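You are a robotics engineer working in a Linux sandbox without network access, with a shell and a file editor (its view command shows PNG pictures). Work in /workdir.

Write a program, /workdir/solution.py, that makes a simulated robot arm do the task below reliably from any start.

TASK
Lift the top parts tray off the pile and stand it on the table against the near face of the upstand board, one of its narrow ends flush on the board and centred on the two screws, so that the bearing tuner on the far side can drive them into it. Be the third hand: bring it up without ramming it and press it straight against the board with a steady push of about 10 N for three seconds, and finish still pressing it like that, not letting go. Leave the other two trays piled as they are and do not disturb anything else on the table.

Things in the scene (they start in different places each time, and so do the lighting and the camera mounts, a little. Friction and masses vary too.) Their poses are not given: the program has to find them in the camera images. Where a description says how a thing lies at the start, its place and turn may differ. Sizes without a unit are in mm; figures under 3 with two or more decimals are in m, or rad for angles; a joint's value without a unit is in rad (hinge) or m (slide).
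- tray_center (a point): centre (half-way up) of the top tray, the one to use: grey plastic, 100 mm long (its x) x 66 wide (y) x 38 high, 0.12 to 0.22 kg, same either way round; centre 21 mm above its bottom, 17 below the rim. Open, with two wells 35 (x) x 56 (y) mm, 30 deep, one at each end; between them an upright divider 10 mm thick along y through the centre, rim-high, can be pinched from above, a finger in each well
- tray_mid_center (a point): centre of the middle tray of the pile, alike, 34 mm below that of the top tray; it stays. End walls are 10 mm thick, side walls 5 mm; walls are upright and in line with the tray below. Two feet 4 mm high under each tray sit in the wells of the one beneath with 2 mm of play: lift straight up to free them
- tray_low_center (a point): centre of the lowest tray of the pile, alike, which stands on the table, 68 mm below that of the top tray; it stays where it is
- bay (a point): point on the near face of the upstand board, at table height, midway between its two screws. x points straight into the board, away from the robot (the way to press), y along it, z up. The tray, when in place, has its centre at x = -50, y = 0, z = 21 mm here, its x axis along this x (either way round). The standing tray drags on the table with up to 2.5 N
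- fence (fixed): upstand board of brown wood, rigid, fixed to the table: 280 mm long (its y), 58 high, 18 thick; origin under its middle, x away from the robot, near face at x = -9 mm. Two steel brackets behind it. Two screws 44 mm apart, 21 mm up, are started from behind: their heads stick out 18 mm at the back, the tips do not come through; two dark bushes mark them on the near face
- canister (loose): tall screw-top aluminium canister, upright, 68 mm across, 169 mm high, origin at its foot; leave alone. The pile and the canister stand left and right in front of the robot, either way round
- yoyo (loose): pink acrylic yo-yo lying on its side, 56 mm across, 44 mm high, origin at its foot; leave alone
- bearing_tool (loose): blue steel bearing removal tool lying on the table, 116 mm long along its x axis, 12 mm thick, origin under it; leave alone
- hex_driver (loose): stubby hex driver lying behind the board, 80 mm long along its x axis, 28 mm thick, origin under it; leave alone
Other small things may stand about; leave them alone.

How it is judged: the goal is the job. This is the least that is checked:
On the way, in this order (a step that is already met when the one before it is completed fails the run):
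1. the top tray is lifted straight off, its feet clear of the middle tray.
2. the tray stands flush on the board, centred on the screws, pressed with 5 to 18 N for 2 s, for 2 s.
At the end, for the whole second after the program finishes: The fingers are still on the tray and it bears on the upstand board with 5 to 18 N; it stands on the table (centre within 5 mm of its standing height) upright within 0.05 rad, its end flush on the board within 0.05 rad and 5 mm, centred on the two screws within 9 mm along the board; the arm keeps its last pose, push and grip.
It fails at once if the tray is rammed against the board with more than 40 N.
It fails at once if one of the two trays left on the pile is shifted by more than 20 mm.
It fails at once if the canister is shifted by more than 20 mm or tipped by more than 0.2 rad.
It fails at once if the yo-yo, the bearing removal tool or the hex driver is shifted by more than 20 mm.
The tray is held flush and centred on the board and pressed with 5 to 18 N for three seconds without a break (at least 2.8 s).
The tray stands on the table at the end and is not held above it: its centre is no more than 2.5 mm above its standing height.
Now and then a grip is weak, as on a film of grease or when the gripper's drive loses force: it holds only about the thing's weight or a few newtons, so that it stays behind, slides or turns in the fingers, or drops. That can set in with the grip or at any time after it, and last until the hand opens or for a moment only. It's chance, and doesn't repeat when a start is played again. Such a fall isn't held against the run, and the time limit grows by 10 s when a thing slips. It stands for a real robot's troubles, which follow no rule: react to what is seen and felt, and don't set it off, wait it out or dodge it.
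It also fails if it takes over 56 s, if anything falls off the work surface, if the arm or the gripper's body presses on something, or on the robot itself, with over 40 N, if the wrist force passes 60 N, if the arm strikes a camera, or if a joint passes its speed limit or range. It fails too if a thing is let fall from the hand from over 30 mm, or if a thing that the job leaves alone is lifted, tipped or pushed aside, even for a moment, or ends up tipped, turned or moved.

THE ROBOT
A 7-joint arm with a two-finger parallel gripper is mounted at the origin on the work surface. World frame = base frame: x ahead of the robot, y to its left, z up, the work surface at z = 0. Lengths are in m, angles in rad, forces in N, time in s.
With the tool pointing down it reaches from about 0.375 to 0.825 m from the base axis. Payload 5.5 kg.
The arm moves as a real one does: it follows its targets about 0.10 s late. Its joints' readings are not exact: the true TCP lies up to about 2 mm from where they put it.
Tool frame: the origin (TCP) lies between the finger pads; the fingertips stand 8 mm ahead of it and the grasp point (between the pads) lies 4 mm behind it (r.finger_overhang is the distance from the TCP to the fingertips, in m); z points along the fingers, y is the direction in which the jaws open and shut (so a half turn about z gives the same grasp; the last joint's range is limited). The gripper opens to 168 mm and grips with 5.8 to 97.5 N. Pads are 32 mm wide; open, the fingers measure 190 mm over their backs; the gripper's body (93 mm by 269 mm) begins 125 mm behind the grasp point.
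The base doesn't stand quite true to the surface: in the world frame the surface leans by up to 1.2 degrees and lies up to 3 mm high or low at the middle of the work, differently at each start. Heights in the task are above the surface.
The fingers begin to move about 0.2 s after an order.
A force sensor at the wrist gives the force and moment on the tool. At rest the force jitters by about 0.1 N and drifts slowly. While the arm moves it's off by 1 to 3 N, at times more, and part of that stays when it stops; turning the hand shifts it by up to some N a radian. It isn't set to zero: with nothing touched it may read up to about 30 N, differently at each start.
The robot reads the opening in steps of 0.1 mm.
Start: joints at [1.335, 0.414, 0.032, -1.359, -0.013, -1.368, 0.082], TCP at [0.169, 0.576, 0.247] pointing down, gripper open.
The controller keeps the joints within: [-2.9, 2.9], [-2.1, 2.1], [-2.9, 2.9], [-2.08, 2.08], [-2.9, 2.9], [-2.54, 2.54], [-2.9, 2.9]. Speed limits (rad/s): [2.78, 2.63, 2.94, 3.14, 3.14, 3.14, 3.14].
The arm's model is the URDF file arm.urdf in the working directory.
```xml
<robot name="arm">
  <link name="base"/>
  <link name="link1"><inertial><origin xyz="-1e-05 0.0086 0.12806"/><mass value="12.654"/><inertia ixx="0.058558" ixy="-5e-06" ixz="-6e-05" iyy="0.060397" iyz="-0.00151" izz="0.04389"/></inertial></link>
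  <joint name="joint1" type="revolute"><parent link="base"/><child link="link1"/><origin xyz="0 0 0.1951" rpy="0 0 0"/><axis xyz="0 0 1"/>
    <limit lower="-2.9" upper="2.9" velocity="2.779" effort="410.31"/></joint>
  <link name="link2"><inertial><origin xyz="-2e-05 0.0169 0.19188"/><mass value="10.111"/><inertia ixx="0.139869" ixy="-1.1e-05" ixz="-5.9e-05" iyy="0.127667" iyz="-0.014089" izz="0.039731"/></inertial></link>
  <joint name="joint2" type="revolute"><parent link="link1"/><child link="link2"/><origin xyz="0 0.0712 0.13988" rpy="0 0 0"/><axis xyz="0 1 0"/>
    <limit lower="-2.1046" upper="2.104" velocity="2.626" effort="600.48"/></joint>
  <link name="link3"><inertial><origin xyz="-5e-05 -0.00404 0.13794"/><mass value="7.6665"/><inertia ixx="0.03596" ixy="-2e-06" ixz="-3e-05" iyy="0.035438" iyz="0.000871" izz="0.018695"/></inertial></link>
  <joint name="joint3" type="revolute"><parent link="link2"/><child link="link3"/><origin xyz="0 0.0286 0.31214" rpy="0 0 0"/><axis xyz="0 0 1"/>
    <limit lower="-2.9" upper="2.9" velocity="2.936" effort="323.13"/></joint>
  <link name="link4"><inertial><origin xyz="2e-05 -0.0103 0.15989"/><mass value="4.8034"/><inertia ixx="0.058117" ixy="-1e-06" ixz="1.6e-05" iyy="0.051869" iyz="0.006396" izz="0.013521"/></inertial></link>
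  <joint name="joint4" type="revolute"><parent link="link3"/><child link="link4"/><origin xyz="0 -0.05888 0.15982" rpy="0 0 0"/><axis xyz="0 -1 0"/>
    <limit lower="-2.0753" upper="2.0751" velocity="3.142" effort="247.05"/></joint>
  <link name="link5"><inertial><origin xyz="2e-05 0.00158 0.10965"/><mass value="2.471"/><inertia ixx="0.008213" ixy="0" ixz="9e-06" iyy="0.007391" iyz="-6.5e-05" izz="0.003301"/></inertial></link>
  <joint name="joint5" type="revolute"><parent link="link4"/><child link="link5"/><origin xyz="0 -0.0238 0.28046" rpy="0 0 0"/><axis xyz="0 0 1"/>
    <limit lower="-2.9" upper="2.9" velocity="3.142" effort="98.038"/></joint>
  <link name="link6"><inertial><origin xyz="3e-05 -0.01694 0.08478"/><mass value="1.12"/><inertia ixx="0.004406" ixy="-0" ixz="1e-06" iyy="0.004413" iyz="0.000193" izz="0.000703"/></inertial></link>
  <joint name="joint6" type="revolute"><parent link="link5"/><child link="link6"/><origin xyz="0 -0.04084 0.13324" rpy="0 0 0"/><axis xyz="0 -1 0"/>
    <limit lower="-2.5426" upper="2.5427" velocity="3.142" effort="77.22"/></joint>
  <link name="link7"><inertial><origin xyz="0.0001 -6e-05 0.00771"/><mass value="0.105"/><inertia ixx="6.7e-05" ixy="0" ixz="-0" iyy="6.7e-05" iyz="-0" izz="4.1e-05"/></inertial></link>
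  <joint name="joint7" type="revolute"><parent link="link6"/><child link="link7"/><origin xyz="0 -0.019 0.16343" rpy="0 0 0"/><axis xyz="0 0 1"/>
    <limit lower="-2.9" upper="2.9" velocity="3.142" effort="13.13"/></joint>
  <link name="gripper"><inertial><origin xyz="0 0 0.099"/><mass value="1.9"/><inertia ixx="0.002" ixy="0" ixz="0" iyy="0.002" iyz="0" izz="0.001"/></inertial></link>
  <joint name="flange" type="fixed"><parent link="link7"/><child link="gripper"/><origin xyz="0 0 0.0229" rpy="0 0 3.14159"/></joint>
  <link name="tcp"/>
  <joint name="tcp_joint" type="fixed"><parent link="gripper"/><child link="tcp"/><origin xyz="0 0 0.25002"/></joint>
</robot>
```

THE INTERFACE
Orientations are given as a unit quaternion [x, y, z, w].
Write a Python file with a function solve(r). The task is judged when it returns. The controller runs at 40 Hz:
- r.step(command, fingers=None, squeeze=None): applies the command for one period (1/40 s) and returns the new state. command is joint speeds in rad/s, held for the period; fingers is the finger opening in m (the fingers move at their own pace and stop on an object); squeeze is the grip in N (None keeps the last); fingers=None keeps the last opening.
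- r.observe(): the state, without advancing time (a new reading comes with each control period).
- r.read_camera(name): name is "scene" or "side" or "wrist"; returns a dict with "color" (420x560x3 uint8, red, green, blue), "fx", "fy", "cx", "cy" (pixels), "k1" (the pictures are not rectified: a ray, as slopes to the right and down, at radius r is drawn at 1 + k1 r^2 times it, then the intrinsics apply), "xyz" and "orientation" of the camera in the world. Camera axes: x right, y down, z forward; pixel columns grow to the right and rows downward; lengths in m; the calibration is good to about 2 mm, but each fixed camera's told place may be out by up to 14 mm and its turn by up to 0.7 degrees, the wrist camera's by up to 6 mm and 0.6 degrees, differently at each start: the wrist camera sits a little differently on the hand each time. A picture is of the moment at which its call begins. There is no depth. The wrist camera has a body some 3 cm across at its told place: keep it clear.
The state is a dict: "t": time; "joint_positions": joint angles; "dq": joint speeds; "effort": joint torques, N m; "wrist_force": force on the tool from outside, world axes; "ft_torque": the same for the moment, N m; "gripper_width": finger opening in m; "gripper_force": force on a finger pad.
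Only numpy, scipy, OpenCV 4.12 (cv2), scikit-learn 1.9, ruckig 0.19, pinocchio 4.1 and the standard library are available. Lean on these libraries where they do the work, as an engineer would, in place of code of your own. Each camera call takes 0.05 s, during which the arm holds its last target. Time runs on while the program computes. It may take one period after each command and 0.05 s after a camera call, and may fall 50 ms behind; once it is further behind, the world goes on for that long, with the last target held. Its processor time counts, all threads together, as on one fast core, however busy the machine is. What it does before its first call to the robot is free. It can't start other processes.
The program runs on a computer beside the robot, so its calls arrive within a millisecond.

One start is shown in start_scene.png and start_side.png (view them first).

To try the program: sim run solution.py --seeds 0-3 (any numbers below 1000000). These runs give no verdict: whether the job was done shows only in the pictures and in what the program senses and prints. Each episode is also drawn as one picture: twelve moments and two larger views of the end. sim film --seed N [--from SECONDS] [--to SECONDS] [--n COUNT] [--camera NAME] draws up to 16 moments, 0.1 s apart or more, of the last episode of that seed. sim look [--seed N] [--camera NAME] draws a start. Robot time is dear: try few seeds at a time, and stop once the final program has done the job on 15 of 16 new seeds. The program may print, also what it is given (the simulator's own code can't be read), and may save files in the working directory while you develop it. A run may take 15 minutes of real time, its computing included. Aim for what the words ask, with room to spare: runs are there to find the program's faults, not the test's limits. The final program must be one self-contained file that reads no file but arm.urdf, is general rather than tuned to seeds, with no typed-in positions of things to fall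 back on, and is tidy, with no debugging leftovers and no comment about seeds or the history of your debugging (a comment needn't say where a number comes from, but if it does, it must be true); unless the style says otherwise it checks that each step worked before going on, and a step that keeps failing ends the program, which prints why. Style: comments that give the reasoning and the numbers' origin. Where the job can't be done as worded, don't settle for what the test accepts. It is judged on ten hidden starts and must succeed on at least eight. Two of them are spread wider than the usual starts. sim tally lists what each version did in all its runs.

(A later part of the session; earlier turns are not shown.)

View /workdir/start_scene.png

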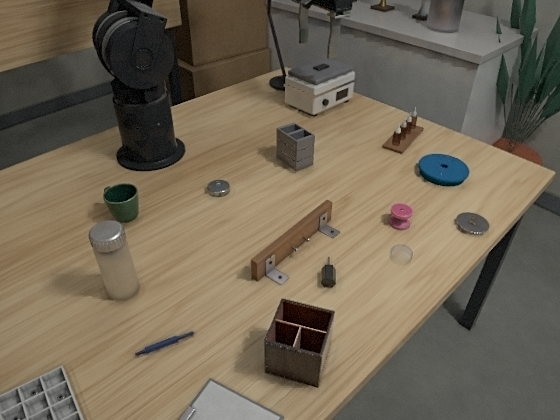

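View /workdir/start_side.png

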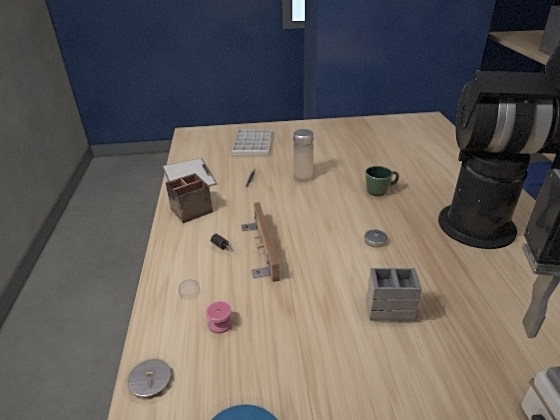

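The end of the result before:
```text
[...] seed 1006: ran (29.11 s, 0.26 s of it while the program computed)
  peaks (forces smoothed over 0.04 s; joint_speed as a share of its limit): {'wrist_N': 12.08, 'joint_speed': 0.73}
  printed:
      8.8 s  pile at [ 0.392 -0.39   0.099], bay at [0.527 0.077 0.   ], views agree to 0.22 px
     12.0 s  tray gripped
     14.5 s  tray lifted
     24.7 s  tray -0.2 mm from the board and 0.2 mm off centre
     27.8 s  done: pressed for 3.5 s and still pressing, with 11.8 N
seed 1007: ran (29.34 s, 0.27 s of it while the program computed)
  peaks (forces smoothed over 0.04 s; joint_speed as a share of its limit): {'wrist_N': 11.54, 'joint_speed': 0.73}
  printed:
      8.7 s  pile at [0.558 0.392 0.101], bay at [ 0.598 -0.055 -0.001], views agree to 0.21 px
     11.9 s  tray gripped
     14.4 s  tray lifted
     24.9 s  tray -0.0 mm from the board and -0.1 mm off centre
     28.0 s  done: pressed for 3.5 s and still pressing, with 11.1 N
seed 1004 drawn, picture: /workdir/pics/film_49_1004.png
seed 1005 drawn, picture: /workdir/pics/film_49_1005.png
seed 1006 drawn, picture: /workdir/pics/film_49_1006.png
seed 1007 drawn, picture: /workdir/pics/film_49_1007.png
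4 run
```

```bash
cd /workdir; sim run solution.py --seeds 1008-1011;  sim run solution.py --seeds 1012-1015; python3 -c "
import cv2,numpy as np,glob
im=[cv2.resize(cv2.imread(glob.glob(f'pics/film_*_{s}.png')[0])[675:],None,fx=.6,fy=.6,interpolation=cv2.INTER_AREA) for s in range(1000,1016)]
im+=[im[0]*0]*2
cv2.imwrite('m.png',np.vstack([np.hstack(im[i:i+3]) for i in range(0,18,3)]))"
```

View /workdir/m.png

```text
seed 1008: ran (28.12 s, 0.28 s of it while the program computed)
  peaks (forces smoothed over 0.04 s; joint_speed as a share of its limit): {'wrist_N': 10.74, 'joint_speed': 0.73}
  printed:
      8.5 s  pile at [0.44  0.23  0.108], bay at [ 0.706 -0.034  0.002], views agree to 0.16 px
     11.6 s  tray gripped
     14.1 s  tray lifted
     23.7 s  tray 1.1 mm from the board and -0.2 mm off centre
     26.8 s  done: pressed for 3.5 s and still pressing, with 10.2 N
seed 1009: ran (28.89 s, 0.27 s of it while the program computed)
  peaks (forces smoothed over 0.04 s; joint_speed as a share of its limit): {'wrist_N': 10.24, 'joint_speed': 0.73}
  printed:
      8.4 s  pile at [0.582 0.318 0.109], bay at [ 0.679  0.004 -0.   ], views agree to 0.26 px
     11.5 s  tray gripped
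     14.0 s  tray lifted
     24.5 s  tray -0.0 mm from the board and -0.0 mm off centre
     27.6 s  done: pressed for 3.5 s and still pressing, with 9.9 N
seed 1010: ran (40.03 s, 0.28 s of it while the program computed)
  peaks (forces smoothed over 0.04 s; joint_speed as a share of its limit): {'wrist_N': 14.47, 'joint_speed': 0.73}
  printed:
      8.8 s  pile at [0.417 0.337 0.108], bay at [0.699 0.053 0.002], views agree to 0.26 px
     11.9 s  tray gripped
     14.0 s  the grip is lost: the fingers are 6.4 mm apart
     17.1 s  tray found again at [0.416 0.336 0.108]
     20.2 s  tray gripped
     22.7 s  tray lifted
     35.6 s  tray 0.4 mm from the board and 0.4 mm off centre
     38.7 s  done: pressed for 3.5 s and still pressing, with 10.6 N
seed 1011: ran (29.38 s, 0.28 s of it while the program computed)
  peaks (forces smoothed over 0.04 s; joint_speed as a share of its limit): {'wrist_N': 11.26, 'joint_speed': 0.73}
  printed:
      8.9 s  pile at [0.405 0.289 0.107], bay at [ 0.659  0.027 -0.   ], views agree to 0.19 px
     12.0 s  tray gripped
     14.5 s  tray lifted
     25.0 s  tray 1.0 mm from the board and 0.4 mm off centre
     28.1 s  done: pressed for 3.5 s and still pressing, with 11.0 N
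seed 1008 drawn, picture: /workdir/pics/film_53_1008.png
seed 1009 drawn, picture: /workdir/pics/film_53_1009.png
seed 1010 drawn, picture: /workdir/pics/film_53_1010.png
seed 1011 drawn, picture: /workdir/pics/film_53_1011.png
4 run
seed 1012: ran (26.77 s, 0.28 s of it while the program computed)
  peaks (forces smoothed over 0.04 s; joint_speed as a share of its limit): {'wrist_N': 11.39, 'joint_speed': 0.73}
  printed:
      9.2 s  pile at [0.347 0.345 0.104], bay at [ 0.581  0.071 -0.   ], views agree to 0.18 px
     12.3 s  tray gripped
     14.8 s  tray lifted
     22.4 s  tray 0.4 mm from the board and -0.2 mm off centre
     25.5 s  done: pressed for 3.5 s and still pressing, with 10.8 N
seed 1013: ran (43.85 s, 0.28 s of it while the program computed)
  peaks (forces smoothed over 0.04 s; joint_speed as a share of its limit): {'wrist_N': 11.0, 'joint_speed': 0.73}
  printed:
      8.9 s  pile at [ 0.378 -0.372  0.102], bay at [ 0.664 -0.004 -0.003], views agree to 0.24 px
     12.1 s  tray gripped
     14.6 s  tray lifted
     18.0 s  the tray has slipped by 5 mm and 0.01 rad
     24.3 s  tray found again at [ 0.601 -0.001  0.035]
     27.6 s  tray gripped
     30.1 s  tray lifted
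     39.5 s  tray 2.0 mm from the board and -0.3 mm off centre
     42.5 s  done: pressed for 3.5 s and still pressing, with 11.1 N
seed 1014: stopped at 56.00 s: out of time (56.0 s, 0.44 s of it while the program computed)
  peaks (forces smoothed over 0.04 s; joint_speed as a share of its limit): {'wrist_N': 12.38, 'joint_speed': 0.73}
  printed:
      8.3 s  pile at [0.493 0.272 0.101], bay at [ 0.696  0.101 -0.002], views agree to 0.24 px
     11.4 s  tray gripped
     13.9 s  tray lifted
     23.4 s  the tray does not show between the fingers
     27.7 s  tray found again at [0.647 0.089 0.035]
     31.0 s  tray gripped
     33.5 s  the tray has slipped by 0 mm and 0.05 rad
     40.1 s  tray found again at [0.644 0.089 0.035]
     43.4 s  tray gripped
     46.0 s  the tray has slipped by 1 mm and 0.06 rad
     52.5 s  tray found again at [0.644 0.089 0.035]
     55.9 s  tray gripped
seed 1015: ran (27.32 s, 0.28 s of it while the program computed)
  peaks (forces smoothed over 0.04 s; joint_speed as a share of its limit): {'wrist_N': 10.35, 'joint_speed': 0.73}
  printed:
      8.2 s  pile at [ 0.495 -0.274  0.103], bay at [ 0.682 -0.05   0.001], views agree to 0.24 px
     11.4 s  tray gripped
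     13.9 s  tray lifted
     22.9 s  tray 1.0 mm from the board and 0.2 mm off centre
     26.0 s  done: pressed for 3.5 s and still pressing, with 9.8 N
seed 1012 drawn, picture: /workdir/pics/film_57_1012.png
seed 1013 drawn, picture: /workdir/pics/film_57_1013.png
seed 1014 drawn, picture: /workdir/pics/film_57_1014.png
seed 1015 drawn, picture: /workdir/pics/film_57_1015.png
4 run
```

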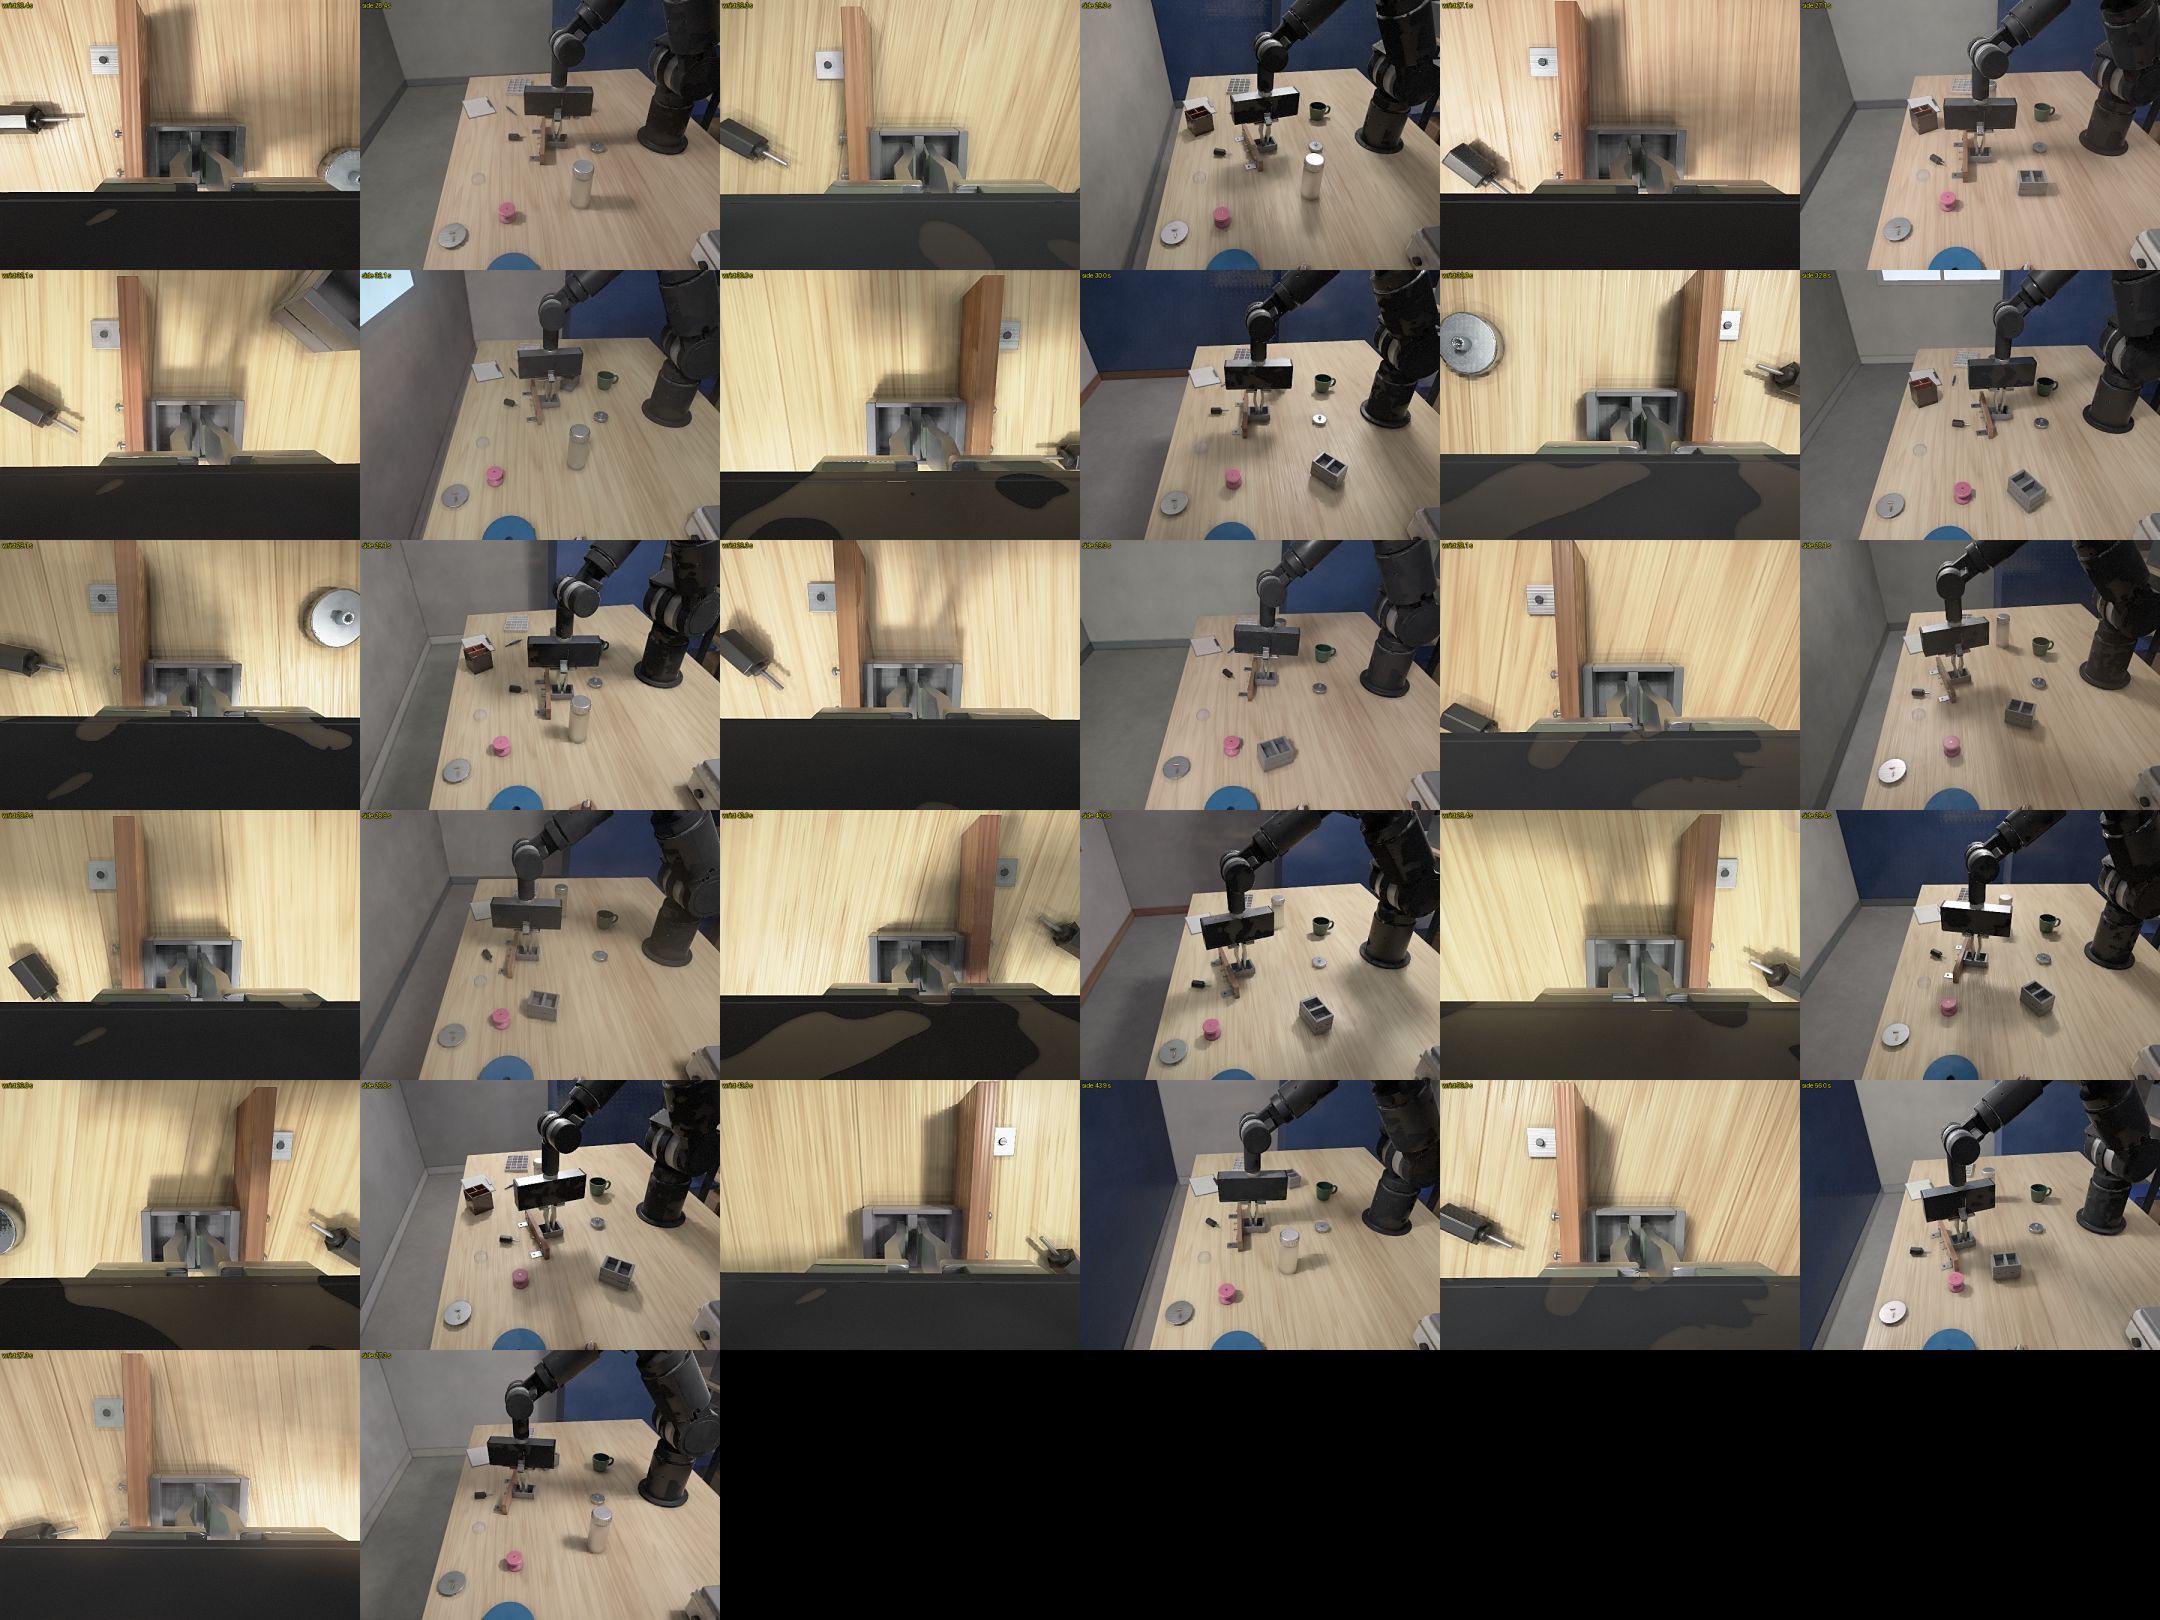

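```bash
cd /workdir; (cat solution.py dev/rec.py; cat <<'E'
_s0=_Rec.step
def _s1(s,c,fingers=None,squeeze=None):
    if s.r.observe()['t']>LIM and not getattr(s,'x',0): s.x=1; raise Failure('dev stop')
    return _s0(s,c,fingers,squeeze)
_Rec.step=_s1; LIM=34
_see=Job.see_tray
def _see2(j,expected,across=PINCHED):
    r=_see(j,expected,across); sh=j.arm.robot.shots[-1]
    sh['dbg']=dict(expected=expected.homogeneous,tool=j.arm.measured_pose.homogeneous,x=j.survey.x.copy(),across=across,res=None if r is None else r.homogeneous); return r
Job.see_tray=_see2
E
) > dev/run.py; rm -f data/run_*; sim run dev/run.py --seeds 1013-1014; python3 - <<'E'
exec(open('/workdir/solution.py').read())
import pickle,glob,os
np.set_printoptions(precision=2,suppress=True)
rows=[]
for f in sorted(glob.glob('/workdir/data/run_*')):
    L,S=pickle.load(open(f,'rb')); row=[]
    for s in S:
        if 'dbg' not in s: continue
        d=s['dbg']; v=View(s,s['w']); F=EdgeFinder(v); cam=v.told*nudge(d['x'][:6]); e=pin.SE3(d['tool']@d['expected'])
        m=F.measure(cam,e,TRAY_EDGES,4); ch=None if d['res'] is None else pin.SE3(d['expected']).inverse()*pin.SE3(d['res'])
        print(f[-10:],round(s['t'],1),m.sought,len(m.points),support(m,cam,e),None if ch is None else (ch.translation*1000,pin.log3(ch.rotation)))
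        im=cv2.resize(v.rgb.astype(np.uint8)[...,::-1],None,fx=3,fy=3,interpolation=cv2.INTER_CUBIC)
        uv=v.project(cam,transform(e,m.points))-misfit(m,cam,e)[:,None]*m.normal
        for u in uv: cv2.circle(im,tuple(np.rint(u*3+1).astype(int)),1,(0,255,0),-1)
        row.append(im[510:930,600:1230])
    row=(row+[row[0]*0]*6)[:6]; rows+=[np.hstack(row[:3]),np.hstack(row[3:])]
cv2.imwrite('/workdir/m.png',np.vstack(rows))
E
```

View /workdir/m.png

```text
seed 1013: ran (29.21 s, 0.23 s of it while the program computed)
  peaks (forces smoothed over 0.04 s; joint_speed as a share of its limit): {'wrist_N': 12.92, 'joint_speed': 0.73}
  printed:
      8.9 s  pile at [ 0.378 -0.372  0.101], bay at [ 0.664 -0.003 -0.003], views agree to 0.22 px
     12.1 s  tray gripped
     14.6 s  tray lifted
     24.0 s  tray 2.2 mm from the board and -0.3 mm off centre
     27.8 s  done: pressed for 3.5 s and still pressing, with 11.8 N
    tag 678782
seed 1014: ran (35.48 s, 0.36 s of it while the program computed)
  peaks (forces smoothed over 0.04 s; joint_speed as a share of its limit): {'wrist_N': 9.46, 'joint_speed': 0.73}
  printed:
      8.3 s  pile at [0.493 0.272 0.101], bay at [ 0.696  0.101 -0.002], views agree to 0.22 px
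     11.4 s  tray gripped
     13.9 s  tray lifted
     22.8 s  the tray does not show between the fingers
     26.9 s  tray found again at [0.647 0.089 0.035]
     30.3 s  tray gripped
     32.8 s  the tray has slipped by 0 mm and 0.05 rad
     34.0 s  stopped: dev stop
    tag 372465
seed 1013 drawn, picture: /workdir/pics/film_59_1013.png
seed 1014 drawn, picture: /workdir/pics/film_59_1014.png
2 run
372465.pkl 11.4 56 50 0.5535714285714286 (array([-0.94,  0.21, -0.89]), array([-0.01, -0.  ,  0.  ]))
372465.pkl 13.9 55 43 0.6545454545454545 (array([-0.01, -0.06, -0.12]), array([-0.01,  0.  ,  0.  ]))
372465.pkl 16.7 55 34 0.4909090909090909 (array([ 0.03, -0.19,  0.76]), array([-0.01, -0.  ,  0.  ]))
372465.pkl 22.8 55 28 0.38181818181818183 None
372465.pkl 23.1 55 26 0.34545454545454546 None
372465.pkl 30.3 56 29 0.2857142857142857 (array([-0.44, -0.96,  1.49]), array([-0.1, -0. ,  0. ]))
372465.pkl 32.8 56 42 0.6785714285714286 (array([0.02, 0.33, 0.32]), array([ 0.05, -0.  ,  0.  ]))
372465.pkl 33.1 56 42 0.6785714285714286 (array([0.02, 0.32, 0.15]), array([ 0.04, -0.  , -0.  ]))
678782.pkl 12.1 56 51 0.4107142857142857 (array([-1.9 , -0.35,  0.06]), array([ 0.01, -0.  , -0.  ]))
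678782.pkl 14.6 56 56 0.9464285714285714 (array([-0.01, -0.01, -0.16]), array([ 0., -0., -0.]))
678782.pkl 18.0 56 51 0.8035714285714286 (array([0.01, 0.26, 0.71]), array([ 0.01, -0.  ,  0.  ]))
678782.pkl 24.0 56 39 0.6785714285714286 (array([-0.28,  0.05, -0.56]), array([ 0.03, -0.  , -0.  ]))
```

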